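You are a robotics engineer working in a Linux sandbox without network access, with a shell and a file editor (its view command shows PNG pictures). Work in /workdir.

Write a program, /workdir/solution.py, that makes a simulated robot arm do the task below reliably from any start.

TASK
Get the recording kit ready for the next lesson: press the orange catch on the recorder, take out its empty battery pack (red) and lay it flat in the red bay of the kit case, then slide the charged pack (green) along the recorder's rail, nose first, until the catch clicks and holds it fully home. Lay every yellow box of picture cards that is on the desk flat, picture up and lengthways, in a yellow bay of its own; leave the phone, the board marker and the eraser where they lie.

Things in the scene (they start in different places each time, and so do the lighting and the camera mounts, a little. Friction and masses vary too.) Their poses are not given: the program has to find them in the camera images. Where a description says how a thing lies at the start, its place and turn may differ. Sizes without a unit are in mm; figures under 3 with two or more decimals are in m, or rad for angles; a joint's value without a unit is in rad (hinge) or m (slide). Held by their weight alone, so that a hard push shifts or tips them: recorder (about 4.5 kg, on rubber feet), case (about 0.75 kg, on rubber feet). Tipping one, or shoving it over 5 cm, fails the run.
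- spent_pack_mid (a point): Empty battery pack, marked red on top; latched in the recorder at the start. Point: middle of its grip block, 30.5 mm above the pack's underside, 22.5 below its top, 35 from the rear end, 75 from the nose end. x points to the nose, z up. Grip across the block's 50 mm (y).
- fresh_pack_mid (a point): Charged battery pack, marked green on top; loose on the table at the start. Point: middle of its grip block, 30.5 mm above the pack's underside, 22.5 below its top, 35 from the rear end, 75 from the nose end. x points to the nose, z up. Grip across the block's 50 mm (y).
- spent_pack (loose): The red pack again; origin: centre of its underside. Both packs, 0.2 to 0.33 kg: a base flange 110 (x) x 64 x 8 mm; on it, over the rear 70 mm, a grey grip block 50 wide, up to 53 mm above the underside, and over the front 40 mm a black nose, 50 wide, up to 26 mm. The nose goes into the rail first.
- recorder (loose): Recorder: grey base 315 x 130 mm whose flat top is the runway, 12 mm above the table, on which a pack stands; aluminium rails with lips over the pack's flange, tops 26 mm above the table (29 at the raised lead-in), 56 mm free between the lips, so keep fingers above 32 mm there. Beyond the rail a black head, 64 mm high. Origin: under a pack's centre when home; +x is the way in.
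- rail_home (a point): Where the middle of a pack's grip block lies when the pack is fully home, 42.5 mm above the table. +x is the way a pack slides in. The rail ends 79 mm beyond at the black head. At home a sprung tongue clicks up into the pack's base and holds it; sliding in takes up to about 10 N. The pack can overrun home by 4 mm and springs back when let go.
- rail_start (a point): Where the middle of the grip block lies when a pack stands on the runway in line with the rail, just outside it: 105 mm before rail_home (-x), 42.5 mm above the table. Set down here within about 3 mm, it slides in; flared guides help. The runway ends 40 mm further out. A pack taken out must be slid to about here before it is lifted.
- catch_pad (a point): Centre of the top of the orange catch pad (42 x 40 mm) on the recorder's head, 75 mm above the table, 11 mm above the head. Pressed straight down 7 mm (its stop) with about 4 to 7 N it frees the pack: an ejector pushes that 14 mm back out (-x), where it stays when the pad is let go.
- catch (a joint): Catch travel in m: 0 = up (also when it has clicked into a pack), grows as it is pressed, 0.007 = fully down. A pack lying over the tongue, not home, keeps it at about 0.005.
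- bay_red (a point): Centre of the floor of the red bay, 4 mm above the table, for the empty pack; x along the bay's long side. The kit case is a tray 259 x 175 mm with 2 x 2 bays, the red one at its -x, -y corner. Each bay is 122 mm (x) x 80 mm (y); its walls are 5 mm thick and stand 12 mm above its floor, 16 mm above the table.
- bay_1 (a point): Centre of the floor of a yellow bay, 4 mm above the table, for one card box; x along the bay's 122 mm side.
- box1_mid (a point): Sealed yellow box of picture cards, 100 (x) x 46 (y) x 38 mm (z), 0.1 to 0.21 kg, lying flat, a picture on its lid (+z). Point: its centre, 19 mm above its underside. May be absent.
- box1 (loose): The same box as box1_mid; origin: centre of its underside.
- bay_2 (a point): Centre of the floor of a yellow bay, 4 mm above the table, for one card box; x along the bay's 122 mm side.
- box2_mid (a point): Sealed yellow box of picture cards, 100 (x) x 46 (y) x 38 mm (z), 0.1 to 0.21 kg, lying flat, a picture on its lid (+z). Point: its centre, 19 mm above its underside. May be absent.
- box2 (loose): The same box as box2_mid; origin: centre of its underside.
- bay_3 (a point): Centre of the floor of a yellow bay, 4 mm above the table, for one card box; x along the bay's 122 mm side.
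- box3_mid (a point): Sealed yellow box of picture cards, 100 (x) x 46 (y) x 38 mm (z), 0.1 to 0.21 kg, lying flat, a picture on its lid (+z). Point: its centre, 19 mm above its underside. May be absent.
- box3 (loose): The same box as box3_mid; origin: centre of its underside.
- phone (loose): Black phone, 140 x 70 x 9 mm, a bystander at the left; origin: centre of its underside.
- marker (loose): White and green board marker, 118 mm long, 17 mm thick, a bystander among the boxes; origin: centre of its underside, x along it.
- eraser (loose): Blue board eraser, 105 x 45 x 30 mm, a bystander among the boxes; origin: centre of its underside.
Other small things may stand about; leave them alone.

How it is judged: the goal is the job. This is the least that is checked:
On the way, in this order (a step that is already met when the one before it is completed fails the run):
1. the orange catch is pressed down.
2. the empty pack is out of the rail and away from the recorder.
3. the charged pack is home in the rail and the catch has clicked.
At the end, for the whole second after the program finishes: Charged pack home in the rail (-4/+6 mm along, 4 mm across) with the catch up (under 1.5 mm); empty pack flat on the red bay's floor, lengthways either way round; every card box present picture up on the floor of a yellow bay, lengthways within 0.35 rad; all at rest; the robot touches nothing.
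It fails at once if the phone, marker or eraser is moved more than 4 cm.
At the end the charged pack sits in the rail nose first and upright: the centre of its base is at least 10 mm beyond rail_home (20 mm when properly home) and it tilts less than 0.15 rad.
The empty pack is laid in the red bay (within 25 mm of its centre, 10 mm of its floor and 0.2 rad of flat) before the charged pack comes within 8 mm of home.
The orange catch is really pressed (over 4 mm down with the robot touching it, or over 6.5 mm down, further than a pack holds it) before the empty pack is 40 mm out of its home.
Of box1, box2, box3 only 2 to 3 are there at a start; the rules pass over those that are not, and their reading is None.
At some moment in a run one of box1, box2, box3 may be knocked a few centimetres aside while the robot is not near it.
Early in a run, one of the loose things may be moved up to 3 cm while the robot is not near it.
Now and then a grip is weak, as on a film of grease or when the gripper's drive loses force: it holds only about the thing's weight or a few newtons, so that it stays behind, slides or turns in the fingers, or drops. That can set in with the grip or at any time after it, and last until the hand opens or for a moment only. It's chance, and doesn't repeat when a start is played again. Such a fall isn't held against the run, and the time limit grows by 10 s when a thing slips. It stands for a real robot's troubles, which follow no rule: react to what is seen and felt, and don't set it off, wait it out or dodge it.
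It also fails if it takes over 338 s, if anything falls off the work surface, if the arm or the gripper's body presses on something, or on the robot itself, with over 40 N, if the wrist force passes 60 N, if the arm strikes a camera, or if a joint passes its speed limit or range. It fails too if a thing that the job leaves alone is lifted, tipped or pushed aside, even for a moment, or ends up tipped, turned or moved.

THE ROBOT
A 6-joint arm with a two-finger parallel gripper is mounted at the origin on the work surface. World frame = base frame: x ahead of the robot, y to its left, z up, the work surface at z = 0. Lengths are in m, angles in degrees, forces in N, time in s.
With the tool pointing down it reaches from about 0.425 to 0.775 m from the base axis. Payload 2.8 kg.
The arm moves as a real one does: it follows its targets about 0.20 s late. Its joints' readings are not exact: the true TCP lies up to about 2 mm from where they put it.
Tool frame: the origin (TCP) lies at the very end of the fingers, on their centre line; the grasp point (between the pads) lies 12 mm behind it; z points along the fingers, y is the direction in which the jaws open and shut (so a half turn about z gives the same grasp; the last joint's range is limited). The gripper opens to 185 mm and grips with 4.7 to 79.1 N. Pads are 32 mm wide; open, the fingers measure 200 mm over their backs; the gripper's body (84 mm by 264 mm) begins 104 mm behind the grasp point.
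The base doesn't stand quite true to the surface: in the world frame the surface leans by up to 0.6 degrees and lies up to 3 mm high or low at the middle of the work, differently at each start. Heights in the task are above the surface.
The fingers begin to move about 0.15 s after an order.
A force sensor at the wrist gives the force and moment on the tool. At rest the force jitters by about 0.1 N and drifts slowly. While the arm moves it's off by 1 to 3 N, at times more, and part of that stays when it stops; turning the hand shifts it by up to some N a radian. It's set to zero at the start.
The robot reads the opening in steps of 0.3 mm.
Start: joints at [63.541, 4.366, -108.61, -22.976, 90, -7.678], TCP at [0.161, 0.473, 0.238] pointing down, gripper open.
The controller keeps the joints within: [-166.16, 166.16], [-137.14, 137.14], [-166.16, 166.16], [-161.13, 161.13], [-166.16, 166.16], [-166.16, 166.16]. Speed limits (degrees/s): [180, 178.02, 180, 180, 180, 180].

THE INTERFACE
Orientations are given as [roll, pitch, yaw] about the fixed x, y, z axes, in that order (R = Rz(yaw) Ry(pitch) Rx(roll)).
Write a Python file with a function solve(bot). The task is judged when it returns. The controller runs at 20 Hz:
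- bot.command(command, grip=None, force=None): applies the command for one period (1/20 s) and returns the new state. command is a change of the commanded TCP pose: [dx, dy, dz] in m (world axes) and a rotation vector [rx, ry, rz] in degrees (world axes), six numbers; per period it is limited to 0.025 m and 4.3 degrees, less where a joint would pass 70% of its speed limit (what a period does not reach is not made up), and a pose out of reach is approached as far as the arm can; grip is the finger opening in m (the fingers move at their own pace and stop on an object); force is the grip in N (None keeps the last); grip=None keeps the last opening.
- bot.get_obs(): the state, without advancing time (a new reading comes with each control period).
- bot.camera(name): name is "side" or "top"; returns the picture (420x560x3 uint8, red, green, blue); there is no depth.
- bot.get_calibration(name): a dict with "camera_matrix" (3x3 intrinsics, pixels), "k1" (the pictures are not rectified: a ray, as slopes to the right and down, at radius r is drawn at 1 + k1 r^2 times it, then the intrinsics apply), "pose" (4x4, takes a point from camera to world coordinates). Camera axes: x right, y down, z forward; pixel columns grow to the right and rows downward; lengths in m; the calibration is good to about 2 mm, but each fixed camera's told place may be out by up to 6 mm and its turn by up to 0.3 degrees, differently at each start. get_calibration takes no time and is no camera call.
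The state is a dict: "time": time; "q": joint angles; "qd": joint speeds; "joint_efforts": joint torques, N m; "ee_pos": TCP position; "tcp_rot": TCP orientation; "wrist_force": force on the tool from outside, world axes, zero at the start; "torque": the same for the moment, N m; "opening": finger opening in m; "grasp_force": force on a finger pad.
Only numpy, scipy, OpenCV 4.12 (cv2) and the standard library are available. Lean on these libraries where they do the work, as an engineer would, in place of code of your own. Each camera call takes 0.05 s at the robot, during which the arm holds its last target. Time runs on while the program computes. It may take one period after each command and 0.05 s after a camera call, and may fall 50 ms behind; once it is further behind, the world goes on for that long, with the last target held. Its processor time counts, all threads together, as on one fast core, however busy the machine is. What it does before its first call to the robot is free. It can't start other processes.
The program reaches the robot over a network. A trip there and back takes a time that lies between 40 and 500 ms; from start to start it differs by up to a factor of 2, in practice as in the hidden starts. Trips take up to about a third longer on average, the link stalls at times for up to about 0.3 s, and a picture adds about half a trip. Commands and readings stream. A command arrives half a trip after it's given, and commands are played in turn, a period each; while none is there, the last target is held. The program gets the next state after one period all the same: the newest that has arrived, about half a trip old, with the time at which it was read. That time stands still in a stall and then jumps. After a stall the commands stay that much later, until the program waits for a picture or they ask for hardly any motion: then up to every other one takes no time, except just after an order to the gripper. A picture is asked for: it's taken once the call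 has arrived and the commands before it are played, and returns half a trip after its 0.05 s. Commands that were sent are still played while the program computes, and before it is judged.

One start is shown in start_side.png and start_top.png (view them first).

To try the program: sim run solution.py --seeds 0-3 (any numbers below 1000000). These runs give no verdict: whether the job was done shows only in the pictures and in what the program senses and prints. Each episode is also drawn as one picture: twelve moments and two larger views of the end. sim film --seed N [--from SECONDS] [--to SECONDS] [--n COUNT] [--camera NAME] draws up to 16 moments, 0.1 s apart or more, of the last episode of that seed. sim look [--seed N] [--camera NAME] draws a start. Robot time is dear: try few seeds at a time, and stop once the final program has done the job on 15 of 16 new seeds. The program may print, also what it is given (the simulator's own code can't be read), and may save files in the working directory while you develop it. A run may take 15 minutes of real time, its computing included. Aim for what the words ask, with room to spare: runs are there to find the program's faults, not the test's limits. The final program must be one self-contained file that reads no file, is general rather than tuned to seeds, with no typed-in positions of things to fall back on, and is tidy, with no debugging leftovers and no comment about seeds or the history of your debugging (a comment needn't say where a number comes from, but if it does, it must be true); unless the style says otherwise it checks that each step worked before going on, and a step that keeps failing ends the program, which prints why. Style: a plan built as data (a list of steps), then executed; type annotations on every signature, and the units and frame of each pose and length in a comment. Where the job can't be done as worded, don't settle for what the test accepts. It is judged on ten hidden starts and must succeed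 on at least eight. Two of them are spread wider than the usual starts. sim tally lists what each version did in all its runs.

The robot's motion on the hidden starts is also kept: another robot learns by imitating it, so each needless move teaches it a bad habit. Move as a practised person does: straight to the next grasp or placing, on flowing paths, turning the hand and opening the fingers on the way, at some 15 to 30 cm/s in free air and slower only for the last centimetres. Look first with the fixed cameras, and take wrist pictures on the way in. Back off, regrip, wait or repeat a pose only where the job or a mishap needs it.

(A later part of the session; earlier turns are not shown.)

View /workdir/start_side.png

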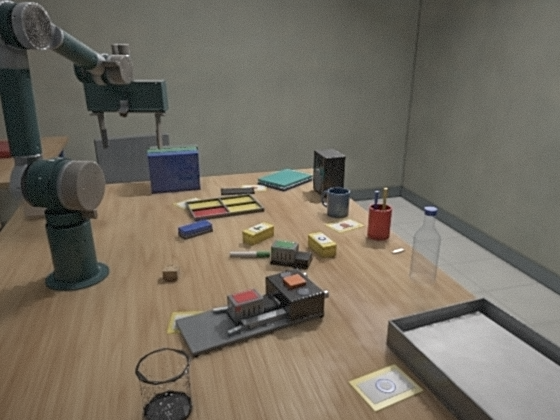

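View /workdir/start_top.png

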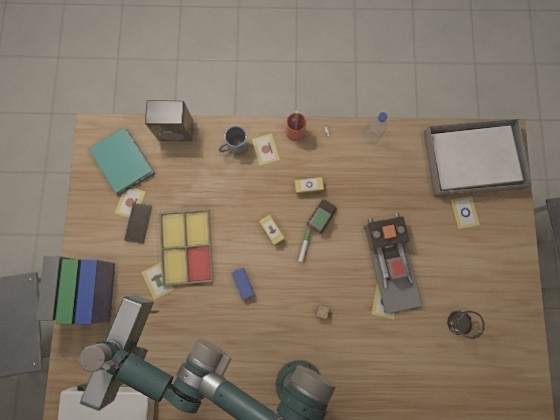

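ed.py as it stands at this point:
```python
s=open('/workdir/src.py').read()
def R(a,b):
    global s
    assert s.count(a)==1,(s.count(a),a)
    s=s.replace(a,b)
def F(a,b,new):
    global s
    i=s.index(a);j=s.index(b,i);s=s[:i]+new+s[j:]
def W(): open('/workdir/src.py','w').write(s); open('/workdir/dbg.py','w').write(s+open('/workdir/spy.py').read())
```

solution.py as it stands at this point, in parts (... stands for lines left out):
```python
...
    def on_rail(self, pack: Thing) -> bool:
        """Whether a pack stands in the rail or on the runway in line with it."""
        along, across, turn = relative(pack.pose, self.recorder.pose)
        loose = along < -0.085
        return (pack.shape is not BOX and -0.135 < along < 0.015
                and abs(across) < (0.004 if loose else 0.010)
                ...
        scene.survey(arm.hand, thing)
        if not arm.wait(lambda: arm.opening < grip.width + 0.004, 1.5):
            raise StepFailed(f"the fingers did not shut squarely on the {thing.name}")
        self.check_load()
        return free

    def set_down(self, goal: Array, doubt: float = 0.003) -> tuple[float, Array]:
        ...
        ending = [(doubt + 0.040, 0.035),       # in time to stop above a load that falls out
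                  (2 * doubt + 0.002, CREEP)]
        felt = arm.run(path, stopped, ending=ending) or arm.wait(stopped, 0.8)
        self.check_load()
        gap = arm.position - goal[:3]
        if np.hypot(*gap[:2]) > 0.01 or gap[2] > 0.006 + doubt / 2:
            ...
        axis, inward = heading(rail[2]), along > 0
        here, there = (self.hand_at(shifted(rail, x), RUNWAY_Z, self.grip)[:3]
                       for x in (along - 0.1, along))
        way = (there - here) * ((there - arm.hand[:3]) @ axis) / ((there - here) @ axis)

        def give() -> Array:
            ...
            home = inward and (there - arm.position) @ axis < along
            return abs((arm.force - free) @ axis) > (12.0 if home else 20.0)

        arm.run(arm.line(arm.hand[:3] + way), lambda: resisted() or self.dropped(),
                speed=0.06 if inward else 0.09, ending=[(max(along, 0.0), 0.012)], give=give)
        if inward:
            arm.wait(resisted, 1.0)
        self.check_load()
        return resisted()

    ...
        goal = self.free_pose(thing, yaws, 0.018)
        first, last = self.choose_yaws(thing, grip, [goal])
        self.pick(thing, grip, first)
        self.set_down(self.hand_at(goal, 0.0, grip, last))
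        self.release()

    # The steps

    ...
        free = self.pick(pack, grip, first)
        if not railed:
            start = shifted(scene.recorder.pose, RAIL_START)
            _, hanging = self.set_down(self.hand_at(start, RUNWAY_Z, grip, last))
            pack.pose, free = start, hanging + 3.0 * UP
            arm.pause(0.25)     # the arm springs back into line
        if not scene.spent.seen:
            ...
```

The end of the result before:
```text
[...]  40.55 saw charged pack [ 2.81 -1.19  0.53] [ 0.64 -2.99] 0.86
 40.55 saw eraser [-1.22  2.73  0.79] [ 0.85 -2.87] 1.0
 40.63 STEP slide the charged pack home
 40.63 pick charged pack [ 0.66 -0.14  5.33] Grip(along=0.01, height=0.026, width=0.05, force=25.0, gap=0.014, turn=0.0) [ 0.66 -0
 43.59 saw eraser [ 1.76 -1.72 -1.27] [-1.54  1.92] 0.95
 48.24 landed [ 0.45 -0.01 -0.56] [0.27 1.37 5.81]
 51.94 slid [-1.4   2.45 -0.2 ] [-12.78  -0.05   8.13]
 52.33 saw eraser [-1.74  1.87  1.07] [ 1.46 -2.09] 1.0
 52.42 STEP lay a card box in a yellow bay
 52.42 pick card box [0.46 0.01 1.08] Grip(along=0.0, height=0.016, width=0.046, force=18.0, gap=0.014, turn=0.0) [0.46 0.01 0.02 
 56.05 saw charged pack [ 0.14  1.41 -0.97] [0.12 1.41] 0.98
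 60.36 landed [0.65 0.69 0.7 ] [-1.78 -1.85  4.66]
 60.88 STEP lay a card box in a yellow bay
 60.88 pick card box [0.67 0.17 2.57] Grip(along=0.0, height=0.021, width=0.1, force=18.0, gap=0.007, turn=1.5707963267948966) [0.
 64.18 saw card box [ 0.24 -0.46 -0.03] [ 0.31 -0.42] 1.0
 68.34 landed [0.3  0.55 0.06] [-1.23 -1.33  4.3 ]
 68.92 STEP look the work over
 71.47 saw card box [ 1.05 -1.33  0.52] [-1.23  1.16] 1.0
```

```bash
cd /workdir; python3 - <<'E'
from ed import *
R('''        arm.run(arm.line(arm.hand[:3] + way), lambda: resisted() or self.dropped(),
                speed=0.06 if inward else 0.09, ending=[(max(along, 0.0), 0.012)], give=give)
        if inward:
            arm.wait(resisted, 1.0)
''','''        def advance(to: float, speed: float, ending: Ending) -> bool:
            left = (there - arm.hand[:3]) @ axis + to - along
            if inward and left < 0.001:
                return False
            return arm.run(arm.line(arm.hand[:3] + left * slope),
                           lambda: resisted() or self.dropped(), speed, ending, give=give)

        if inward:
            stopped = (advance(NOSE_IN, 0.022, []) or advance(along, 0.07, [(along, 0.012)])
                       or arm.wait(resisted, 1.0))
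        else:
            stopped = advance(along, 0.09, [(0.0, 0.012)])
''')
R('''        self.check_load()
        return resisted()''','''        self.check_load()
        return stopped''')
R("way = (there - here) * ((there - arm.hand[:3]) @ axis) / ((there - here) @ axis)","slope = (there - here) / ((there - here) @ axis)")
R("OVERRUN = ","NOSE_IN = -0.092        # m from rail_home at which the nose is past the rail's mouth\nOVERRUN = ")
R("loose = along < -0.085","loose = along < -0.104")
R('''grip, last))
        self.release()
''','''grip, last))
        self.stand_back()
''')
W()
E
grep -v '#DBG' src.py > solution.py; awk 'length>100{print FILENAME": "FNR}' solution.py; wc -l solution.py; sed -n '285,$p' solution.py | head -420
```

```bash
cd /workdir; sleep 1; sed -n '705,$p' solution.py
```

```text
solution.py: 253
solution.py: 357
solution.py: 616
solution.py: 635
solution.py: 661
solution.py: 960
solution.py: 985
solution.py: 1142
solution.py: 1215
solution.py: 1262
1318 solution.py
        """Centres (m, desk frame) of the blobs with the colour and size of a shape's patch."""
        hue, saturation, value = self.hsv
        first, last, bands = PATCH_COLOURS[shape.colour]
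        tinted = (hue >= first) & (hue <= last) & (value > 55)
        if shape.colour == "white":
            tinted &= value > 120
        z, area = shape.patch[2:]
        size = area * (self.camera.focal[0] / (self.camera.place[2] - z)) ** 2      # pixels
        centres: list[Array] = []
        for low, high in bands:
            mask = (tinted & (saturation >= low) & (saturation <= high)).astype(np.uint8)
            _, _, stats, middles = cv2.connectedComponentsWithStats(mask, connectivity=4)
            ratio = stats[:, cv2.CC_STAT_AREA] / size
            for middle in middles[(ratio > 0.35) & (ratio < 1.6)]:
                point = self.camera.locate(middle, z)
                if (all(span[0] < at < span[1] for at, span in zip(point, WORK_AREA))
                        and all(np.linalg.norm(point - other) > 0.005 for other in centres)):
                    centres.append(point)
        return centres

    def colours_agree(self, shape: Shape, pose: Array, base: float) -> bool:
        """Whether nearly all of a posed shape's spots have their colour."""
        wrong = 0
        for colour, x, y in shape.spots:
            pixel = self.camera.project(to_desk(pose, [x, y, base + shape.patch[2]]))
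            hue, saturation = (cv2.getRectSubPix(layer, (1, 1), tuple(pixel)).item()
                               for layer in self.hsv[:2])
            first, last, bands = PATCH_COLOURS[colour]
            wrong += not (first <= hue <= last and bands[0][0] <= saturation <= bands[-1][1])
        return wrong <= 0.2 * len(shape.spots)

    def find(self, shape: Shape) -> list[tuple[Array, float]]:
        """Pose and score of everything in view that looks like a shape, the clearest first."""
        fits = []
        for centre in self.patches(shape):
            yaws = np.arange(0, shape.period, 0.007 / shape.bulk[1])
            guesses = [shifted(np.append(centre[:2], yaw), -shape.patch[0], -shape.patch[1])
                       for yaw in yaws]
            fits.append(self.fit(shape, guesses, 0.0, 0.006))
        found: list[tuple[Array, float]] = []
        for pose, score in sorted(fits, key=lambda fit: -fit[1]):
            if score > shape.needed and all(apart(pose, other) > 0.035 for other, _ in found):
                found.append((pose, score))
        return found


# ---------------------------------------------------------------- what lies where

class StepFailed(Exception):
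    """A step did not have its effect; the message says what was seen or felt."""


@dataclass(eq=False)
class Thing:
    """What is believed about one thing."""
    name: str
    shape: Shape
    pose: Array             # desk frame
    seen: bool = True       # by the top camera, since it last moved
    doubtful: bool = False  # it left the fingers without having been felt to stand


def corners(pose: Array, bulk: Sequence[float], margin: float = 0.0) -> Array:
    """Corners (m, desk frame) of a footprint grown by a margin (m)."""
    back, front, side = bulk[0] - margin, bulk[1] + margin, bulk[2] / 2 + margin
    return to_desk(pose, [[back, -side, 0], [front, -side, 0], [front, side, 0], [back, side, 0]])


def spread(thing: Thing, margin: float) -> Array:
    """A grid of points (m, desk frame) over a thing's top, grown by a margin (m)."""
    back, front, width, height = thing.shape.bulk
    return to_desk(thing.pose, list(product(np.linspace(back - margin, front + margin, 5),
                                            np.linspace(-1, 1, 5) * (width / 2 + margin), [height])))


def distance(points: Array, pose: Array, bulk: Sequence[float]) -> Array:
    """Level distances (m) from points (desk frame) to a footprint; negative inside it."""
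    local = (points - to_desk(pose, [(bulk[0] + bulk[1]) / 2, 0, 0])) @ np.transpose(
        [heading(pose[2]), heading(pose[2] + np.pi / 2)])
    beyond = np.abs(local) - [(bulk[1] - bulk[0]) / 2, bulk[2] / 2]
    return np.linalg.norm(np.maximum(beyond, 0), axis=-1) + np.minimum(beyond.max(-1), 0)


def hidden_by_arm(points: Array, eye: Array, hand: Array) -> bool:
    """Whether the arm at a hand pose hides any of the points from an eye (m, robot frame)."""
    def rays_at(height: float) -> Array:
        return points + (eye - points) * (hand[2] + height - points[:, 2:]) / (eye - points)[:, 2:]

    body, arm = hand[[0, 1, 3]], np.append(hand[:2], np.arctan2(hand[1], hand[0]))
    parts = [(0.12, body, (-0.03, 0.03, 0.264)), (PLATE_Z, body, (-0.03, 0.03, 0.264)),
             (0.32, arm, (-0.16, 0.04, 0.11)), (0.32, arm, (-0.8, -0.16, 0.22))]
    return any(distance(rays_at(height), pose, bulk).min() < 0 for height, pose, bulk in parts)


class Scene:
    """The things on the desk, kept up to date from pictures and from touch."""

    def __init__(self, bot: Any) -> None:
        self.bot = bot
        self.top, self.side = (Camera(bot.get_calibration(name)) for name in ("top", "side"))
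        self.true_top = self.top                            # corrected into the robot frame
        self.sightings: list[tuple[Array, Array]] = []      # plate centre (m, robot frame), pixel
        self.touches: list[Array] = []                      # surface points (m, robot frame)
        self.surface = np.zeros(3)                          # plane fitted to the touches
        self.disputed: list[Array] = []                     # poses that the side camera denied
        self.pad_bias = np.zeros(2)                         # pad_offset of an unmoved recorder
        self.catch_pressed = False

        picture = Picture(bot.camera("top"), self.top)
        self.sight_hand(picture)
        self.recorder = self.require(picture, "recorder", RECORDER)
        self.case = self.require(picture, "kit case", CASE)
        self.fresh = self.require(picture, "charged pack", FRESH_PACK)
        self.spent = Thing("empty pack", SPENT_PACK, self.recorder.pose)
        self.line_up_rail(picture)
        self.boxes: list[Thing] = []
        self.bystanders = [Thing(name, shape, pose)
                           for name, shape in (("eraser", ERASER), ("marker", MARKER))
                           for pose, _ in picture.find(shape)[:1]]
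        self.add_boxes(picture)
        self.align_side_camera()

    @property
    def things(self) -> list[Thing]:
        """Everything known, supports first."""
        return [self.recorder, self.case, self.spent, self.fresh, *self.boxes, *self.bystanders]

    def require(self, picture: Picture, name: str, shape: Shape) -> Thing:
        """Find a thing that has to be there, in further pictures if need be."""
        for _ in range(3):
            for pose, _ in picture.find(shape):
                return Thing(name, shape, pose)
            picture = Picture(self.bot.camera("top"), self.top)
        raise StepFailed(f"the {name} is not to be seen")

    # Calibration

    def sight_hand(self, picture: Picture) -> None:
        """Correct the top camera by where it shows the resting gripper's top plate."""
        state = self.bot.get_obs()
        tool = Rotation.from_euler("xyz", state["tcp_rot"], degrees=True)
        plate = state["ee_pos"] + tool.apply([0.0, 0.0, -PLATE_Z])
        guess = np.append(plate[:2], np.radians(state["tcp_rot"][2] + 90))
        reach = 0.009 if len(self.sightings) > 1 else 0.018
        guess[:2] = self.top.locate(self.true_top.project(plate), plate[2])[:2]
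        pose, score = picture.fit(PLATE, [guess], plate[2] - PLATE_Z, reach)
        if score < 0.74:
            return
        self.sightings.append((plate, self.top.project(np.append(pose[:2], plate[2]))))
        points, pixels = (np.array(column) for column in zip(*self.sightings))

        def misfit(change: Array) -> Array:
            errors = self.top.corrected(change * CAMERA_DOUBT).project(points) - pixels
            return np.append(errors / 0.35, change)
        change = least_squares(misfit, np.zeros(6), loss="soft_l1", f_scale=2, ftol=1e-3).x
        self.true_top = self.top.corrected(change * CAMERA_DOUBT)

    def align_side_camera(self) -> None:
        """Bring the side camera into the desk frame by the things that both cameras see."""
        told, picture = self.side, Picture(self.bot.camera("side"), self.side)
        posed = [(thing.shape.top_only(), thing.pose, self.base(thing)) for thing in self.things]
        steps = np.arange(-8.0, 8.5)    # pixels
        slides = np.stack(np.meshgrid(steps, steps), -1).reshape(-1, 1, 2)
        scores = np.zeros(len(slides))
        for shape, pose, base in posed:
            pixels, normals = picture.draw(shape, pose, base)
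            scores += picture.contrast(shape, pixels + slides, normals).clip(-0.3, 1).mean(1)
        right, down = slides[scores.argmax(), 0] / told.focal
        change = np.append(np.zeros(3), told.axes @ [down, -right, 0.0]) / CAMERA_DOUBT
        picture.camera = told.corrected(change * CAMERA_DOUBT)
        matches = [(picture.match(*item), item[1]) for item in posed]

        def misfit(trial: Array) -> Array:
            camera = told.corrected(trial * CAMERA_DOUBT)
            return np.concatenate([trial] + [match(camera, pose) for match, pose in matches])
        change = least_squares(misfit, change, loss="soft_l1", ftol=1e-3).x
        self.side = picture.camera = told.corrected(change * CAMERA_DOUBT)
        self.pad_bias = self.pad_offset(picture).clip([-0.005, -0.011], [0.005, 0.011])

    def note_touch(self, point: Array) -> None:
        """Refit the surface's plane with one more felt point of it (m, robot frame)."""
        self.touches.append(point)
        rows = [self.plane_terms(touch) for touch in self.touches]
        level_prior = np.diag([0.3, 0.15, 0.15])
        heights = np.append(np.array(self.touches)[:, 2], np.zeros(3))
        self.surface = np.linalg.lstsq(np.vstack([rows, level_prior]), heights, rcond=None)[0]

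    @staticmethod
    def plane_terms(point: Array) -> Array:
        """1, x and y (m) of a point from the middle of the work area."""
        return np.append(1.0, point[:2] - np.mean(WORK_AREA, axis=1))

    def to_robot(self, point: Array) -> Array:
        """A point (m) from the desk frame into the robot frame."""
        z = point[2] + self.plane_terms(point) @ self.surface
        return self.true_top.locate(self.top.project(point), z)

    def from_robot(self, point: Array) -> Array:
        """A point (m) from the robot frame into the desk frame."""
        return 2 * point - self.to_robot(point)

    # Looking

    def hidden(self, thing: Thing) -> bool:
        """Whether the arm, as last read, may hide some of a thing from the top camera."""
        state = self.bot.get_obs()
        hand = np.append(state["ee_pos"], np.radians(state["tcp_rot"][2]))
        return hidden_by_arm(spread(thing, 0.0), self.top.place, hand)

    def survey(self, hand: Array, at_hand: Thing | None = None) -> None:
        """Update the things, but for the one at hand, with the arm sent to rest at a hand pose.

        A thing that the arm hides keeps its pose; one that should show and does not is unseen.
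        """
        picture = Picture(self.bot.camera("top"), self.top)
        if apart(self.bot.get_obs()["ee_pos"], hand) < 0.003:
            self.sight_hand(picture)
        missing = [thing for thing in self.things
                   if thing is not at_hand and not self.follow(picture, thing)
                   and (not self.hidden(thing) or (at_hand is None and not thing.seen))]
        for thing in missing:
            poses = self.unclaimed(picture, thing)
            if poses:
                thing.pose, thing.seen = min(poses, key=partial(apart, thing.pose)), False
                self.follow(picture, thing)
            thing.seen = bool(poses) or thing is self.case      # a full case shows little of itself
        for box in self.boxes:
            if box.seen and box not in self.loose_boxes():
                box.doubtful = False
        if at_hand is None:
            self.add_boxes(picture)
            if not self.catch_pressed:
                self.line_up_rail(picture)

    def line_up_rail(self, picture: Picture) -> None:
        """Aim the rail through the pad and the latched pack's label, which no shadow shifts."""
        rail = self.recorder.pose
        label, score = picture.fit(SPENT_PACK.top_only(), [rail], RUNWAY_Z, 0.003)
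        if score > SURE_SCORE:
            pad = to_desk(picture.fit(RECORDER.top_only(), [rail], 0.0, 0.0)[0], PAD)
            yaw = np.arctan2(pad[1] - label[1], pad[0] - label[0])
            self.spent.pose = self.recorder.pose = np.append(label[:2], yaw)

    def add_boxes(self, picture: Picture) -> None:
        """Take note of boxes on the desk that are not known yet."""
        box = Thing("card box", BOX, np.zeros(3))
        self.boxes += [replace(box, pose=pose) for pose in self.unclaimed(picture, box)
                       if distance(pose, self.case.pose, CASE.bulk) > 0]
        del self.boxes[len(YELLOW_BAYS):]

    def unclaimed(self, picture: Picture, thing: Thing) -> list[Array]:
        """Poses at which a thing's shape is seen and no other thing of that shape is known."""
        def convincing(pose: Array, score: float) -> bool:
            if self.hidden(replace(thing, pose=pose)):
                return score > SURE_SCORE
            return (thing.shape is not BOX or score > CARD_SCORE
                    or distance(pose, self.case.pose, CASE.bulk) < 0)

        taken = [other.pose for other in self.things
                 if other.shape is thing.shape and other is not thing]
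        return [pose for pose, score in picture.find(thing.shape)
                if convincing(pose, score) and all(apart(pose, other) > 0.03 for other in taken)]

    def follow(self, picture: Picture, thing: Thing) -> bool:
        """Update a thing if the picture shows it near its pose."""
        base = self.base(thing)
        shape = thing.shape.top_only() if base > 0 else thing.shape     # walls hide the rest
        turns = [0.0] if thing.seen else [0.0, -0.12, 0.12, -0.24, 0.24]
        pose, score = picture.fit(shape, [thing.pose + [0, 0, turn] for turn in turns], base, 0.009)
        if score <= (SURE_SCORE if self.hidden(thing) and thing is not self.case else shape.needed):
            return False
        exact = score > SURE_SCORE and thing not in (self.recorder, self.case)
        if not thing.seen or apart(pose, thing.pose) > (0.0015 if exact else 0.0045):
            thing.pose, thing.seen = pose, True
        return True

    def pad_offset(self, picture: Picture) -> Array:
        """How far (m, desk x and y) a side picture shows the catch pad from its believed place."""
        pose, score = picture.fit(RECORDER.top_only(), [self.recorder.pose], 0.0, 0.045)
        offset = to_desk(pose, PAD) - to_desk(self.recorder.pose, PAD)
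        return offset[:2] if score > RECORDER.needed else self.pad_bias

    def has_moved(self, thing: Thing) -> bool:
        """Whether the side camera, which sees under the hand, shows a thing off its pose."""
        if any(apart(thing.pose, pose) < 0.005 for pose in self.disputed):
            return False        # the top camera has looked again since, and it sees better
        picture = Picture(self.bot.camera("side"), self.side)
        if thing is self.recorder:
            moved = apart(self.pad_offset(picture), self.pad_bias) > 0.0065
        else:
            shape, base = thing.shape.top_only(), self.base(thing)
            turned = [thing.pose + [0, 0, turn] for turn in np.linspace(-0.6, 0.6, 9)]
            to_beat = max(picture.search(shape, [thing.pose], base, 0.003)[1] + 0.16, 0.42)
            moved = to_beat < 1 and picture.search(shape, turned, base, 0.06)[1] > to_beat
        if moved:
            self.disputed.append(thing.pose)
        return moved

    def stayed_behind(self, pack: Thing, gripped_at: float) -> bool:
        """Whether the side camera shows that a pack, gripped at its x (m), lags the hand."""
        picture = Picture(self.bot.camera("side"), self.side)
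        hand = relative(self.from_robot(self.bot.get_obs()["ee_pos"]), self.recorder.pose)
        pack.pose = shifted(self.recorder.pose, hand[0] - gripped_at)
        lags = np.arange(-0.008, 0.023, 0.001)      # m

        def in_place(edge: Array, colour: Array) -> bool:
            points = to_desk(pack.pose, edge + lags[:, None, None] * [1, 0, 0] + RUNWAY_Z * UP)
            level = picture.sample(self.side.project(points)).mean(axis=1) @ colour
            rise = level[6:] - level[:-6]
            return rise[lags[3:-3] < 0.0085].max() > max(8.0, 0.7 * rise.max())

        y = 0.025 * np.sign(relative(self.side.place, pack.pose)[:2].prod())
        skyline = np.linspace([-0.035, y, 0.025], [-0.035, y, 0.047], 8)
        label_end = np.linspace([-0.028, -0.012, 0.053], [-0.028, 0.012, 0.053], 8)
        return not (in_place(skyline, -np.array(WARM)) or in_place(label_end, np.array(RED)))

    # Questions about the things

    def bay_pose(self, bay: Sequence[float]) -> Array:
        """Pose of a bay (m, case's own frame) in the desk frame."""
        return shifted(self.case.pose, *bay)

    def in_bay(self, thing: Thing, bay: Sequence[float]) -> bool:
        """Whether a thing lies on a bay's floor.

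        From above, one propped on a wall looks much the same. So it must have been felt to reach
        the floor, unless it is a box in the very middle.
        """
        pose = self.bay_pose(bay)
        along, across, turn = relative(thing.pose, pose)
        if thing.doubtful:
            return thing.shape is BOX and np.hypot(along, across) < 0.005 and abs(np.sin(turn)) < 0.1
        overlap = distance(corners(thing.pose, thing.shape.bulk), pose, (-0.061, 0.061, 0.080))
        return overlap.max() < 0.009 and abs(np.sin(turn)) < 0.28

    def on_rail(self, pack: Thing) -> bool:
        """Whether a pack stands in the rail or on the runway in line with it."""
        along, across, turn = relative(pack.pose, self.recorder.pose)
        loose = along < -0.104
        return (pack.shape is not BOX and -0.135 < along < 0.015
                and abs(across) < (0.004 if loose else 0.010)
                and abs(turn) < (0.06 if loose else 0.15))

    def base(self, thing: Thing) -> float:
        """Height (m) above the surface of what a thing stands on."""
        if thing in (self.recorder, self.case):
            return 0.0
        middle = corners(thing.pose, thing.shape.bulk).mean(0)
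        if distance(middle, self.recorder.pose, RECORDER.bulk) < 0:
            return RUNWAY_Z
        leans = thing.doubtful and distance(spread(thing, 0.012), self.case.pose, CASE.bulk).min() < 0
        if leans or distance(middle, self.case.pose, CASE.bulk) < 0:
            bedded = any(self.in_bay(thing, bay) for bay in (RED_BAY, *YELLOW_BAYS))
            return BAY_FLOOR_Z if bedded else PROPPED_Z
        return 0.0

    def obstacles(self, apart_from: Thing | None) -> list[tuple[Array, Sequence[float]]]:
        """Pose and bulk, with its height taken from the surface, of everything but one thing."""
        return [(self.recorder.pose, HEAD_BULK)] + [
            (thing.pose, (*thing.shape.bulk[:3], thing.shape.bulk[3] + self.base(thing)))
            for thing in self.things if thing is not apart_from]

    def loose_boxes(self) -> list[Thing]:
        """The boxes that are not in a yellow bay."""
        return [box for box in self.boxes if not any(self.in_bay(box, bay) for bay in YELLOW_BAYS)]

    def pack_freed(self) -> bool:
        """Whether the catch no longer holds the empty pack."""
        return self.catch_pressed

    def spent_stowed(self) -> bool:
        """Whether the empty pack lies in the red bay."""
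        return self.in_bay(self.spent, RED_BAY)

    def fresh_home(self) -> bool:
        """Whether the charged pack is latched: the ejector would push any other back out."""
        return self.on_rail(self.fresh) and relative(self.fresh.pose, self.recorder.pose)[0] > -0.004

    def boxes_stowed(self) -> bool:
        """Whether every box lies in a yellow bay."""
        return not self.loose_boxes()

    def unseen(self) -> list[Thing]:
        """The things of the job that have not been seen since they last moved."""
        return [thing for thing in self.things if not thing.seen and thing not in self.bystanders]

    def all_seen(self) -> bool:
        """Whether the top camera has confirmed where every thing of the job lies."""
        return not self.unseen()


# ---------------------------------------------------------------- moving the arm
# A hand pose is (x, y, z, yaw): the TCP in the robot frame (m), fingers down, and the yaw (rad,
# not wrapped) of the direction along the pads.

Ending = Sequence[tuple[float, float]]      # last lengths (m) of a path, and their speeds (m/s)

PERIOD = 0.05           # s
CRUISE = 0.29           # m/s in free air
ACCELERATION = 0.7      # m/s^2
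CREEP = 0.005           # m/s while feeling for a surface; the force is known only some 0.6 s later
TURN_LENGTH = 0.215     # m of travel that take as long as one rad of turn
INNER_REACH = 0.425     # m from the base axis
OUTER_REACH = 0.775     # m from the base axis
BUMP_FORCE = 22.0       # N that end a move in free air
START_SAG = 0.0012      # m by which the arm hangs below its target before it first moves


def wrist_allows(hand: Array) -> bool:
    """Whether the last joint is within its range, with a margin, at a hand pose."""
    base_joint = np.arctan2(hand[1], hand[0]) - np.arcsin(0.067 / np.hypot(*hand[:2]))
    return abs(base_joint - hand[3]) < np.radians(162)


def arch(start: Array, goal: Array, z: float) -> Array:
    """Hand poses on a rounded path: straight up to z (m), across and turning, straight down."""
    first, last = (np.r_[end[:2], max(z, end[2]), end[3:]] for end in (start, goal))
    share = np.linspace(0, 1, 121)[:, None]
    share = share ** 2 * (3 - 2 * share)        # samples crowd at the bends
    across = first + share * (last - first)
```

```text
    outward = (first + last)[:2] / np.hypot(*(first + last)[:2])
    least = min(INNER_REACH, np.hypot(*start[:2]), np.hypot(*goal[:2])) - 0.003
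    while np.hypot(*across[:, :2].T).min() < least:
        across[:, :2] += 0.01 * share * (1 - share) * outward
    bend = min(0.5, 0.09 / max(apart(first, last), 1e-6))
    for end, top, away in ((start, first, share[:, 0]), (goal, last, 1 - share[:, 0])):
        dip = min((top[2] - end[2]) / 2, 0.04)
        across[:, 2] -= dip * (1 - np.sqrt((away / bend).clip(0, 1))) ** 2
    return np.vstack([np.linspace(start, across[0], 20), across, np.linspace(across[-1], goal, 20)])


def timed(path: Array, speed: float, ending: Ending) -> Array:
    """A path of hand poses resampled to one for each period.

    It sets off gently, keeps under speed (m/s), eases off in bends and slows for the ending.
    """
    def lengths(poses: Array) -> Array:
        moves = np.diff(poses, axis=0)
        return np.maximum(np.linalg.norm(moves[:, :3], axis=1),
                          TURN_LENGTH * np.linalg.norm(moves[:, 3:], axis=1))

    def resampled(at: Array, known: Array, poses: Array) -> Array:
        return np.column_stack([np.interp(at, known, column) for column in poses.T])

    along = np.append(0, np.cumsum(lengths(path) + 1e-9))
    even, step = np.linspace(0, along[-1], int(along[-1] / 0.002) + 3, retstep=True)
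    path = resampled(even, along, path)
    curvature = np.linalg.norm(np.gradient(np.gradient(path[:, :3], step, axis=0), step, axis=0),
                               axis=1)
    limit = np.minimum(speed, np.sqrt(1.2 / (curvature + 1e-6)))
    for length, slow in ending:
        limit = np.minimum(limit, slow + 5.0 * np.maximum(even[-1] - length - even, 0))
    limit = np.minimum(limit, 0.02 + 25 * speed * even)
    limit[0] = 0.0
    gain = 2 * ACCELERATION * np.abs(even[:, None] - even)
    speeds = np.sqrt(np.min(limit ** 2 + gain, axis=1))
    times = np.append(0, np.cumsum(2 * step / (speeds[1:] + speeds[:-1])))
    return resampled(np.linspace(0, times[-1], int(times[-1] / PERIOD) + 2)[1:], times, path)


def orientation(hand: Array) -> Rotation:
    """The tool's orientation in the robot frame at a hand pose."""
    return Rotation.from_euler("xyz", [np.pi, 0.0, hand[3]])


class Arm:
    """Streams hand poses to the robot and keeps its latest readings."""

    def __init__(self, bot: Any) -> None:
        self.bot = bot
        state = bot.get_obs()
        self.hand = np.append(state["ee_pos"] + START_SAG * UP,     # the pose last commanded
                              np.radians(state["tcp_rot"][2]))
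        self.forces = [np.array(state["wrist_force"])]

    @property
    def position(self) -> Array:
        """The TCP as last read (m, robot frame)."""
        return np.array(self.bot.get_obs()["ee_pos"])

    @property
    def opening(self) -> float:
        """The fingers' opening as last read (m)."""
        return self.bot.get_obs()["opening"]

    @property
    def force(self) -> Array:
        """The force on the tool as last read (N, robot frame)."""
        return np.array(self.bot.get_obs()["wrist_force"])

    def usual_force(self) -> Array:
        """The force (N, robot frame) over the last moments, from which a contact is told."""
        return np.median(self.forces[-12:], axis=0)

    def bump_guard(self) -> Callable[[], bool]:
        """A test for a collision that overlooks the contact from which a move sets out."""
        free = False

        def bumped() -> bool:
            nonlocal free
            free = free or np.linalg.norm(self.force) < BUMP_FORCE / 2
            return free and np.linalg.norm(self.force) > BUMP_FORCE
        return bumped

    def tick(self, hand: Array, opening: float | None = None, grip: float | None = None) -> None:
        """Command a hand pose for one period, perhaps with an opening (m) and a grip (N)."""
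        turn = (orientation(hand) * orientation(self.hand).inv()).as_rotvec(degrees=True)
        self.bot.command(np.append(hand[:3] - self.hand[:3], turn), opening, grip)
        self.hand = np.array(hand)
        self.forces.append(self.force)

    def wait(self, until: Callable[[], bool], seconds: float) -> bool:
        """Hold still until a condition is met; False if the time runs out first."""
        for _ in range(round(seconds / PERIOD)):
            if until():
                return True
            self.tick(self.hand)
        return until()

    def pause(self, seconds: float) -> None:
        """Hold still."""
        self.wait(lambda: False, seconds)

    def run(self, path: Array, until: Callable[[], bool], speed: float = CRUISE,
            ending: Ending = ((0.0, 0.025),), opening: float | None = None,
            give: Callable[[], Array] | None = None) -> bool:
        """Follow a path (see timed); True if the condition cut it short.

        The fingers are set to opening (m) once the hand moves sideways. give returns, for each
        period, a shift (m, robot frame) of the rest of the path.
        """
        poses = timed(path, speed, ending)
        step = np.zeros_like(self.hand)
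        under_way = np.argmax(np.hypot(*(poses - self.hand)[:, :2].T) > 0.002)
        for index in range(len(poses)):
            if until():
                self.brake(step)
                return True
            if give is not None:
                poses[:, :3] += give()
            step = poses[index] - self.hand
            self.tick(poses[index], opening if index == under_way else None)
        return until()

    def line(self, point: Array) -> Array:
        """The straight path from here to a point (m, robot frame)."""
        return np.array([self.hand, np.append(point, self.hand[3:])])

    def brake(self, step: Array) -> None:
        """Come to rest from a move of one step a period, no lower than the hand was last read."""
        z = max(self.hand[2], self.position[2])
        periods = int(max(np.hypot(*step[:2]) / 0.004, (z - self.hand[2]) / 0.015 + 0.6))
        for share in np.linspace(1, 0, periods + 2)[1:-1]:
            hand = self.hand + share * step
            hand[2] = min(z, self.hand[2] + 0.018)
            self.tick(hand)

    def relax(self) -> None:
        """Stop pressing: bring the commanded position back to where the hand is."""
        gap = np.linalg.norm(self.position - self.hand[:3])
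        for hand in np.linspace(*self.line(self.position), int(gap / 0.01) + 2)[1:]:
            self.tick(hand)

    def settle(self) -> None:
        """Wait for the free hand to arrive; if it falls short, go on from where it is."""
        if not self.wait(lambda: np.linalg.norm(self.position - self.hand[:3]) < 0.002, 1.5):
            self.hand[:3] = self.position


# ---------------------------------------------------------------- handling things

@dataclass(frozen=True)
class Grip:
    """A way to hold a thing; lengths in m in the thing's own frame."""
    along: float        # x of the TCP
    height: float       # z of the TCP
    width: float        # of the thing between the pads
    force: float        # N
    gap: float = 0.012  # between each open pad and the thing
    turn: float = 0.0   # rad from the thing's x to the direction along the pads


PACK_GRIP = Grip(along=0.010, height=0.026, width=0.050, force=25.0)    # near its centre of mass
BOX_GRIP = Grip(along=0.0, height=0.016, width=0.046, force=18.0)
AMPLE_ROOM = 0.007      # m beside a finger, beyond which more is no better
HOVER = 0.022           # m from the fingertips down to a thing at the last look
HEADROOM = 0.025        # m kept over whatever the hand or its load passes
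RAIL_START = -0.111     # m from rail_home along the rail
NOSE_IN = -0.092        # m from rail_home at which the nose is past the rail's mouth
OVERRUN = 0.007         # m past rail_home at which a push aims; the end stop is at 0.004
EJECTED = -0.014        # m from rail_home along the rail


def choose_grip(scene: Scene, thing: Thing) -> tuple[Grip, float]:
    """The grip that best keeps the hand off a thing's neighbours, and the fingers' room (m)."""
    usual = BOX_GRIP if thing.shape is BOX else PACK_GRIP
    if scene.on_rail(thing):
        return usual, usual.gap
    if thing.shape is BOX:
        grips = [replace(usual, along=along) for along in (0.0, -0.01, 0.01, -0.02, 0.02)]
        grips += [replace(usual, height=0.023),
                  replace(usual, height=0.021, width=0.100, turn=np.pi / 2)]
    else:
        grips = [replace(usual, along=along) for along in (0.010, 0.018, 0.0, -0.012)]
        grips += [replace(usual, height=0.036)]
    base, obstacles = scene.base(thing), scene.obstacles(thing)

    def room(grip: Grip) -> float:
        fingers = to_desk(shifted(thing.pose, grip.along) + [0, 0, grip.turn],
                          [[x, side * (grip.width / 2 + grip.gap + depth), 0] for side in (-1, 1)
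                           for x in np.linspace(-0.016, 0.016, 7) for depth in (0.0, 0.008)])
        return min([grip.gap] + [distance(fingers, pose, bulk).min() for pose, bulk in obstacles
                                 if bulk[3] > base + grip.height - 0.0035])

    def overhang(grip: Grip) -> float:
        """How far (m) the gripper's body would stick out among the things beyond the work."""
        ends = to_desk(thing.pose + [0, 0, grip.turn], [[0, -0.132, 0], [0, 0.132, 0]])
        return max(0.0, np.linalg.norm(ends, axis=1).max() - OUTER_REACH - 0.07)

    best, best_worth = usual, -np.inf
    for rank, grip in enumerate(grips):
        cost = 0.0007 * rank + 0.3 * overhang(grip)
        for gap in (0.014, 0.010, 0.007, 0.005, 0.003):
            if best_worth < AMPLE_ROOM - cost:
                worth = min(room(replace(grip, gap=gap)), AMPLE_ROOM) - cost
                if worth > best_worth:
                    best, best_worth = replace(grip, gap=gap), worth
    return best, room(best)


def packs_reachable(scene: Scene) -> bool:
    """Whether no box that could be stowed first keeps the fingers from the pack that is next."""
    pack = scene.fresh if scene.spent_stowed() else scene.spent
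    return scene.boxes_stowed() or choose_grip(scene, pack)[1] > 0.004


class Job:
    """The actions of which the plan is made. Each raises StepFailed if it does not work."""

    def __init__(self, bot: Any) -> None:
        self.scene = Scene(bot)
        self.arm = Arm(bot)
        self.load: Thing | None = None      # the thing between the fingers
        self.grip = PACK_GRIP               # how it is held
        self.propped = False                # it was picked off something, at an unsure height
        self.load_turn = 0.0                # rad from the hand's yaw to the load's

    # Choosing

    def hand_at(self, pose: Array, base: float, grip: Grip, yaw: float = 0.0) -> Array:
        """The hand pose nearest a yaw (rad) for a grip on a thing at a pose and height (m)."""
        point = self.scene.to_robot(to_desk(pose, [grip.along, 0.0, base + grip.height]))
        return np.append(point, yaw + wrap(pose[2] + grip.turn - yaw, np.pi))

    def choose_yaws(self, thing: Thing, grip: Grip,
                    goals: Sequence[Array]) -> tuple[float, float] | None:
        """The hand's yaws (rad) at the pick and at one of the goal poses that turn it least."""
        options = []
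        for near, goal, extra in product((-np.pi, 0.0, np.pi), goals, (-2 * np.pi, 0.0, 2 * np.pi)):
            pick = self.hand_at(thing.pose, 0.0, grip, near)
            place = self.hand_at(goal, 0.0, grip, pick[3] + wrap(goal[2] - thing.pose[2]) + extra)
            if wrist_allows(pick) and wrist_allows(place):
                turning = abs(pick[3] - self.arm.hand[3]) + abs(place[3] - pick[3])
                options.append((turning + 0.3 * abs(place[3]), (pick[3], place[3])))
        return min(options)[1] if options else None

    def free_pose(self, thing: Thing, yaws: Sequence[float], margin: float) -> Array:
        """The nearest pose at one of the yaws (rad) with a margin (m) of bare desk around it."""
        steps = np.arange(-0.3, 0.301, 0.02)
        poses = [np.append(thing.pose[:2] + move, yaw) for yaw in yaws
                 for move in product(steps, steps)]
        poses.sort(key=lambda pose: apart(pose, thing.pose))
        right, left = sorted([self.scene.recorder.pose[1], self.scene.case.pose[1]])
        taken = [np.float32(corners(*item)[:, :2]) for item in self.scene.obstacles(thing)]
        for pose in poses:
            if right < pose[1] < left and INNER_REACH + 0.02 < np.hypot(*pose[:2]) < OUTER_REACH - 0.06:
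                needed = np.float32(corners(pose, thing.shape.bulk, margin)[:, :2])
                if not any(cv2.intersectConvexConvex(needed, other)[0] > 0 for other in taken):
                    return pose
        raise StepFailed(f"there is no free place for the {thing.name}")

    # Basic moves

    def dropped(self) -> bool:
        """Whether the fingers have closed past the load."""
        return self.load is not None and self.arm.opening < self.grip.width - 0.003

    def move(self, path: Array, opening: float | None = None) -> None:
        """Follow a path through free air, setting the fingers to opening (m) on the way."""
        if self.arm.run(path, self.arm.bump_guard(), opening=opening):
            self.arm.relax()
            raise StepFailed("the hand bumped into something")

    def path_to(self, goal: Array) -> Array:
        """An arch to a hand pose that takes the hand and its load over what is in the way."""
        start = self.arm.hand
        track = arch(start, goal, 0.0)[:, :3]
        radius, hang = (0.085, self.grip.height) if self.load else (0.075, 0.0)
        tallest = max([0.03] + [bulk[3] for pose, bulk in self.scene.obstacles(self.load)
                                if distance(track, pose, bulk).min() < radius])
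        return arch(start, goal, max(tallest + HEADROOM + hang, goal[2] + (0.05 if self.load else 0.0)))

    def note_load(self) -> None:
        """Believe the load to be where the hand was last read."""
        yaw = np.radians(self.arm.bot.get_obs()["tcp_rot"][2]) + self.load_turn
        place = self.scene.from_robot(self.arm.position)
        self.load.pose = shifted(np.append(place[:2], yaw), -self.grip.along)
        self.load.seen = False

    def check_load(self) -> None:
        """Give up the step if the load has left the fingers."""
        if self.dropped():
            raise StepFailed(f"the {self.load.name} slipped out of the fingers")

    def pick(self, thing: Thing, grip: Grip, yaw: float) -> Array:
        """Grip a thing with the hand at a yaw (rad); returns the force (N) read just before."""
        arm, scene = self.arm, self.scene
        if not thing.seen:
            raise StepFailed(f"the {thing.name} is not where it was")
        if choose_grip(scene, thing)[1] < 0.0:
            raise StepFailed(f"the fingers have no room beside the {thing.name}")
        self.propped = scene.base(thing) > 0 and not scene.on_rail(thing)
        goal = self.hand_at(thing.pose, scene.base(thing), grip, yaw)
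        opening = grip.width + 2 * grip.gap
        if scene.on_rail(thing):
            self.move(self.path_to(goal), opening)
        else:
            hover = goal.copy()
            hover[2] += thing.shape.bulk[3] + HOVER - grip.height
            self.move(self.path_to(hover), opening)
            thing.seen = False
            if scene.has_moved(thing):
                raise StepFailed(f"the {thing.name} has been moved")
            if not arm.wait(lambda: apart(arm.position, goal) < 0.004, 1.0):
                raise StepFailed(f"the {thing.name} is out of reach")
            self.move(arm.line(goal[:3]))
        free = arm.usual_force()
        self.load, self.grip, self.load_turn = thing, grip, thing.pose[2] - goal[3]
        thing.doubtful = True
        arm.tick(arm.hand, grip.width - 0.014, grip.force)
        arm.pause(0.15)
        scene.survey(arm.hand, thing)
        if not arm.wait(lambda: arm.opening < grip.width + 0.004, 1.5):
            raise StepFailed(f"the fingers did not shut squarely on the {thing.name}")
        self.check_load()
        return free

    def set_down(self, goal: Array, doubt: float = 0.003) -> tuple[float, Array]:
        """Carry the load to a hand pose, good to doubt (m) in height, and lower it until it stands.

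        Returns whether it was felt to land, rather than slide up between the pads, and the
        force (N) read while it hung.
        """
        arm = self.arm
        doubt = 0.008 if self.propped else doubt
        hanging, bumped = arm.usual_force(), arm.bump_guard()

        def stopped() -> bool:
            nonlocal hanging
            lowering = (apart(arm.hand, goal) < 0.001 and apart(arm.position, goal) < 0.015
                        and arm.hand[2] < arm.position[2])
            if lowering and arm.position[2] < goal[2] + 0.036:
                return self.dropped() or arm.force[2] - hanging[2] > 4.0
            hanging = arm.usual_force()
            return self.dropped() or bumped()

        deepest = goal.copy()
        deepest[2] -= doubt + 0.002
        path = np.vstack([self.path_to(goal), deepest])
        ending = [(doubt + 0.040, 0.035),       # in time to stop above a load that falls out
                  (2 * doubt + 0.002, CREEP)]
        felt = arm.run(path, stopped, ending=ending) or arm.wait(stopped, 0.8)
        self.check_load()
        gap = arm.position - goal[:3]
        if np.hypot(*gap[:2]) > 0.01 or gap[2] > 0.006 + doubt / 2:
            arm.relax()
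            raise StepFailed(f"the {self.load.name} met something before it was down")
        arm.tick(goal + np.append((gap[2] + 0.0003) * UP, 0.0))     # takes the pressure off
        return felt, hanging

    def release(self) -> None:
        """Let go of the load, and look around while the fingers open."""
        arm, thing = self.arm, self.load
        self.note_load()
        opening = max(self.grip.width, arm.opening) + 2 * min(self.grip.gap, 0.007)
        arm.tick(arm.hand, opening)
        self.load = None
        self.scene.survey(arm.hand, thing)
        arm.wait(lambda: arm.opening > opening - 0.005, 1.0)

    def slide(self, along: float, free: Array) -> bool:
        """Slide the held pack to a place on the rail (m from rail_home), giving way across it.

        free is the force (N) read with nothing pressing. Returns whether the pack met a stop.
        """
        arm, rail = self.arm, self.scene.recorder.pose
        axis, inward = heading(rail[2]), along > 0
        here, there = (self.hand_at(shifted(rail, x), RUNWAY_Z, self.grip)[:3]
                       for x in (along - 0.1, along))
        slope = (there - here) / ((there - here) @ axis)

        def give() -> Array:
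            force = arm.force - free
            return 1e-5 * np.clip(force - (force @ axis) * axis, -8, 8)

        def resisted() -> bool:
            home = inward and (there - arm.position) @ axis < along
            return abs((arm.force - free) @ axis) > (12.0 if home else 20.0)

        def advance(to: float, speed: float, ending: Ending) -> bool:
            left = (there - arm.hand[:3]) @ axis + to - along
            if inward and left < 0.001:
                return False
            return arm.run(arm.line(arm.hand[:3] + left * slope),
                           lambda: resisted() or self.dropped(), speed, ending, give=give)

        if inward:
            stopped = (advance(NOSE_IN, 0.022, []) or advance(along, 0.07, [(along, 0.012)])
                       or arm.wait(resisted, 1.0))
        else:
            stopped = advance(along, 0.09, [(0.0, 0.012)])
        self.check_load()
        return stopped

    def lay_in_bay(self, bay: Sequence[float], yaw: float) -> None:
        """Lay the load in a bay, with the hand at about a yaw (rad), and let go of it."""
        scene = self.scene
        goal = max(self.bay_goals(self.load, bay),
                   key=lambda pose: np.cos(pose[2] - self.load_turn - yaw))
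        doubt = 0.003 if len(scene.touches) > 1 else 0.006
        felt, _ = self.set_down(self.hand_at(goal, BAY_FLOOR_Z, self.grip, yaw), doubt)
        if felt:
            self.load.doubtful = False
            if not self.propped:
                scene.note_touch(self.arm.position - (BAY_FLOOR_Z + self.grip.height) * UP)
        self.release()

    def bay_goals(self, thing: Thing, bay: Sequence[float]) -> list[Array]:
        """The two poses in which a thing lies lengthways in the middle of a bay."""
        middle = (thing.shape.bulk[0] + thing.shape.bulk[1]) / 2
        return [shifted(self.scene.bay_pose(bay) + [0, 0, turn], -middle) for turn in (0, np.pi)]

    def put_aside(self, thing: Thing, yaws: Sequence[float]) -> None:
        """Move a thing to the nearest free place on the desk, at one of the yaws (rad)."""
        grip, _ = choose_grip(self.scene, thing)
        goal = self.free_pose(thing, yaws, 0.018)
        first, last = self.choose_yaws(thing, grip, [goal])
        self.pick(thing, grip, first)
        self.set_down(self.hand_at(goal, 0.0, grip, last))
        self.stand_back()

    # The steps

    def press_catch(self) -> None:
        """Press the pad to its stop with shut fingers, which also tells the surface's height."""
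        arm, scene = self.arm, self.scene
        pad = scene.to_robot(to_desk(scene.recorder.pose, PAD))
        self.move(self.path_to(np.append(pad + HOVER * UP, wrap(scene.recorder.pose[2], np.pi))), 0.0)
        if scene.has_moved(scene.recorder):
            scene.spent.seen = scene.recorder.seen = False
            raise StepFailed("the recorder has been moved")
        free = arm.usual_force()[2]

        def touching() -> bool:
            return arm.force[2] - free > 2.2 and arm.position[2] < pad[2] + 0.011

        if not arm.run(arm.line(pad - 0.02 * UP), touching, ending=[(0.025, 0.014)]):
            raise StepFailed("the fingers did not find the catch")
        top = arm.position[2]
        arm.run(arm.line(np.append(pad[:2], top - 0.0105)), lambda: arm.force[2] - free > 14,
                speed=0.02)
        arm.wait(lambda: arm.position[2] < top - 0.003, 0.8)
        scene.survey(arm.hand, scene.spent)
        arm.wait(lambda: arm.force[2] - free > 9, 0.8)
        travel = top - arm.position[2]
        if travel < 0.0045:
            raise StepFailed(f"the catch went down only {travel * 1000:.0f} mm")
        scene.note_touch(arm.position - (PAD[2] - 0.007) * UP)
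        scene.catch_pressed = True
        scene.spent.pose = shifted(scene.recorder.pose, EJECTED)

    def stow_spent_pack(self) -> None:
        """Draw the empty pack out of the rail, if it is still there, and lay it in the red bay."""
        scene, pack = self.scene, self.scene.spent
        rail, railed = scene.recorder.pose, scene.on_rail(pack)
        along = relative(pack.pose, rail)[0]
        if railed:
            pack.pose = shifted(rail, along)
        grip, _ = choose_grip(scene, pack)
        first, last = self.choose_yaws(pack, grip, self.bay_goals(pack, RED_BAY))
        free = self.pick(pack, grip, first)
        if railed and along > RAIL_START + 0.004:
            if self.slide(RAIL_START, free):
                self.arm.relax()
                scene.catch_pressed = along < EJECTED - 0.005
                raise StepFailed("the empty pack sticks in the rail")
            if scene.stayed_behind(pack, grip.along):
                raise StepFailed("the empty pack slid in the fingers")
        self.lay_in_bay(RED_BAY, last)

    def fit_fresh_pack(self) -> None:
        """Stand the charged pack on the runway, if it is not there yet, and slide it home."""
        arm, scene, pack = self.arm, self.scene, self.scene.fresh
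        rail, railed = scene.recorder.pose, scene.on_rail(pack)
        if railed:
            pack.pose = shifted(rail, relative(pack.pose, rail)[0])
        grip, _ = choose_grip(scene, pack)
        yaws = self.choose_yaws(pack, grip, [rail])
        if yaws is None:        # the wrist cannot bring the nose round in one go
            self.put_aside(pack, [pack.pose[2] + turn for turn in (-0.9, 0.9)])
            return
        first, last = yaws
        free = self.pick(pack, grip, first)
        if not railed:
            start = shifted(scene.recorder.pose, RAIL_START)
            _, hanging = self.set_down(self.hand_at(start, RUNWAY_Z, grip, last))
            pack.pose, free = start, hanging + 3.0 * UP
            arm.pause(0.25)     # the arm springs back into line
        if not scene.spent.seen:
            scene.survey(arm.hand, pack)
        if not scene.spent_stowed():
            raise StepFailed("the empty pack is not in its bay")
        stopped = self.slide(OVERRUN, free)
        force = arm.force - free
        pushes_back = force @ heading(rail[2]) < -4.0       # the ejector or the end stop
        arm.relax()
        self.note_load()
        short = relative(pack.pose, scene.recorder.pose)[0] < -0.001
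        if stopped and short:
            guided = force @ heading(rail[2] + np.pi / 2)   # N; the guides push towards the rail
            scene.recorder.pose = shifted(scene.recorder.pose, 0.0, 1.5e-4 * np.clip(guided, -10, 10))
            arm.pause(0.7)
            self.slide(RAIL_START, free)
            raise StepFailed("the charged pack jammed in the rail")
        if short or not pushes_back:
            raise StepFailed("the charged pack was not felt to reach the end of the rail")
        self.release()
        pack.pose = scene.recorder.pose

    def stow_box(self) -> None:
        """Lay the nearest box with room for the fingers in the nearest free yellow bay."""
        scene = self.scene
        grips = {box: choose_grip(scene, box) for box in scene.loose_boxes()}
        box = min(grips, key=lambda box: (not box.seen, -min(grips[box][1], 0.006),
                                          apart(box.pose, self.arm.hand)))
        grip = grips[box][0]
        free = [bay for bay in YELLOW_BAYS if all(
            distance(to_desk(scene.case.pose, [*bay, 0.0]), other.pose, BOX.bulk) > 0.03
            for other in scene.boxes if other is not box)]
        if not free:
            raise StepFailed("no yellow bay is free")
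        bay = min(free, key=lambda bay: apart(scene.bay_pose(bay), box.pose))
        first, last = self.choose_yaws(box, grip, self.bay_goals(box, bay))
        self.pick(box, grip, first)
        self.lay_in_bay(bay, last)

    def stand_back(self, things: Sequence[Thing] = ()) -> None:
        """Let go, withdraw until the top camera sees these and all unseen things, and look."""
        scene = self.scene
        if self.load is not None:
            self.release()
        for margin in (0.012, 0.08):
            wanted = [*things, *scene.unseen()] or [scene.spent]
            points = np.vstack([spread(thing, margin) for thing in wanted])
            self.move(self.path_to(self.vantage(points)))
            self.arm.settle()
            scene.survey(self.arm.hand)
            if scene.all_seen():
                return

    def look_over(self) -> None:
        """Withdraw from the case and look at everything in it."""
        self.stand_back([self.scene.spent, *self.scene.boxes])
        if not self.scene.all_seen():
            raise StepFailed(f"the {self.scene.unseen()[0].name} is not where it was left")

    def vantage(self, points: Array) -> Array:
        """The nearest raised hand pose at which the arm hides none of the points (m, desk frame)."""
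        here = self.arm.hand
        bearing = np.arctan2(here[1], here[0])
        hands = [np.array([*radius * heading(bearing + swing)[:2], 0.15, here[3] + swing])
                 for swing in np.linspace(-1.2, 1.2, 31) for radius in (0.45, 0.52, 0.6)]
        hands = [hand for hand in hands if hand[0] > 0.25 and abs(hand[1]) < 0.45]
        return min(hands, key=lambda hand: (hidden_by_arm(points, self.scene.top.place, hand),
                                            np.linalg.norm(hand[:3] - here[:3])))


# ---------------------------------------------------------------- the plan

@dataclass(frozen=True)
class Step:
    """An action, and the check on the scene that tells when it is no longer needed."""
    name: str
    action: Callable[[Job], None]
    done: Callable[[Scene], bool]
    tries: int


PLAN = [
    Step("press the catch", Job.press_catch, Scene.pack_freed, 4),
    Step("clear a card box out of the way", Job.stow_box, packs_reachable, 5),
    Step("lay the empty pack in the red bay", Job.stow_spent_pack, Scene.spent_stowed, 5),
    Step("slide the charged pack home", Job.fit_fresh_pack, Scene.fresh_home, 6),
    Step("lay a card box in a yellow bay", Job.stow_box, Scene.boxes_stowed, 9),
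    Step("look the work over", Job.look_over, Scene.all_seen, 3),
]


def execute(plan: Sequence[Step], job: Job) -> None:
    """Always do the first step that is not done, so that work which came undone is redone."""
    tries: Counter[str] = Counter()
    fruitless_looks = 0
    while step := next((step for step in plan if not step.done(job.scene)), None):
        if tries[step.name] == step.tries:
            raise StepFailed(f"could not {step.name} in {step.tries} tries")
        tries[step.name] += 1
        try:
            step.action(job)
        except StepFailed as failure:
            print(f"Trying to {step.name}: {failure}.")
            job.stand_back()
            fruitless_looks = 0 if job.scene.all_seen() else fruitless_looks + 1
            if fruitless_looks == 2:
                raise StepFailed(f"the {job.scene.unseen()[0].name} is nowhere to be seen "
                                 "the right way up") from failure


def solve(bot: Any) -> None:
    """Get the recording kit ready, or say why that was not possible."""
    try:
        execute(PLAN, Job(bot))
        print("The kit is ready.")
    except StepFailed as failure:
        print(f"Stopped: {failure}.")
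```

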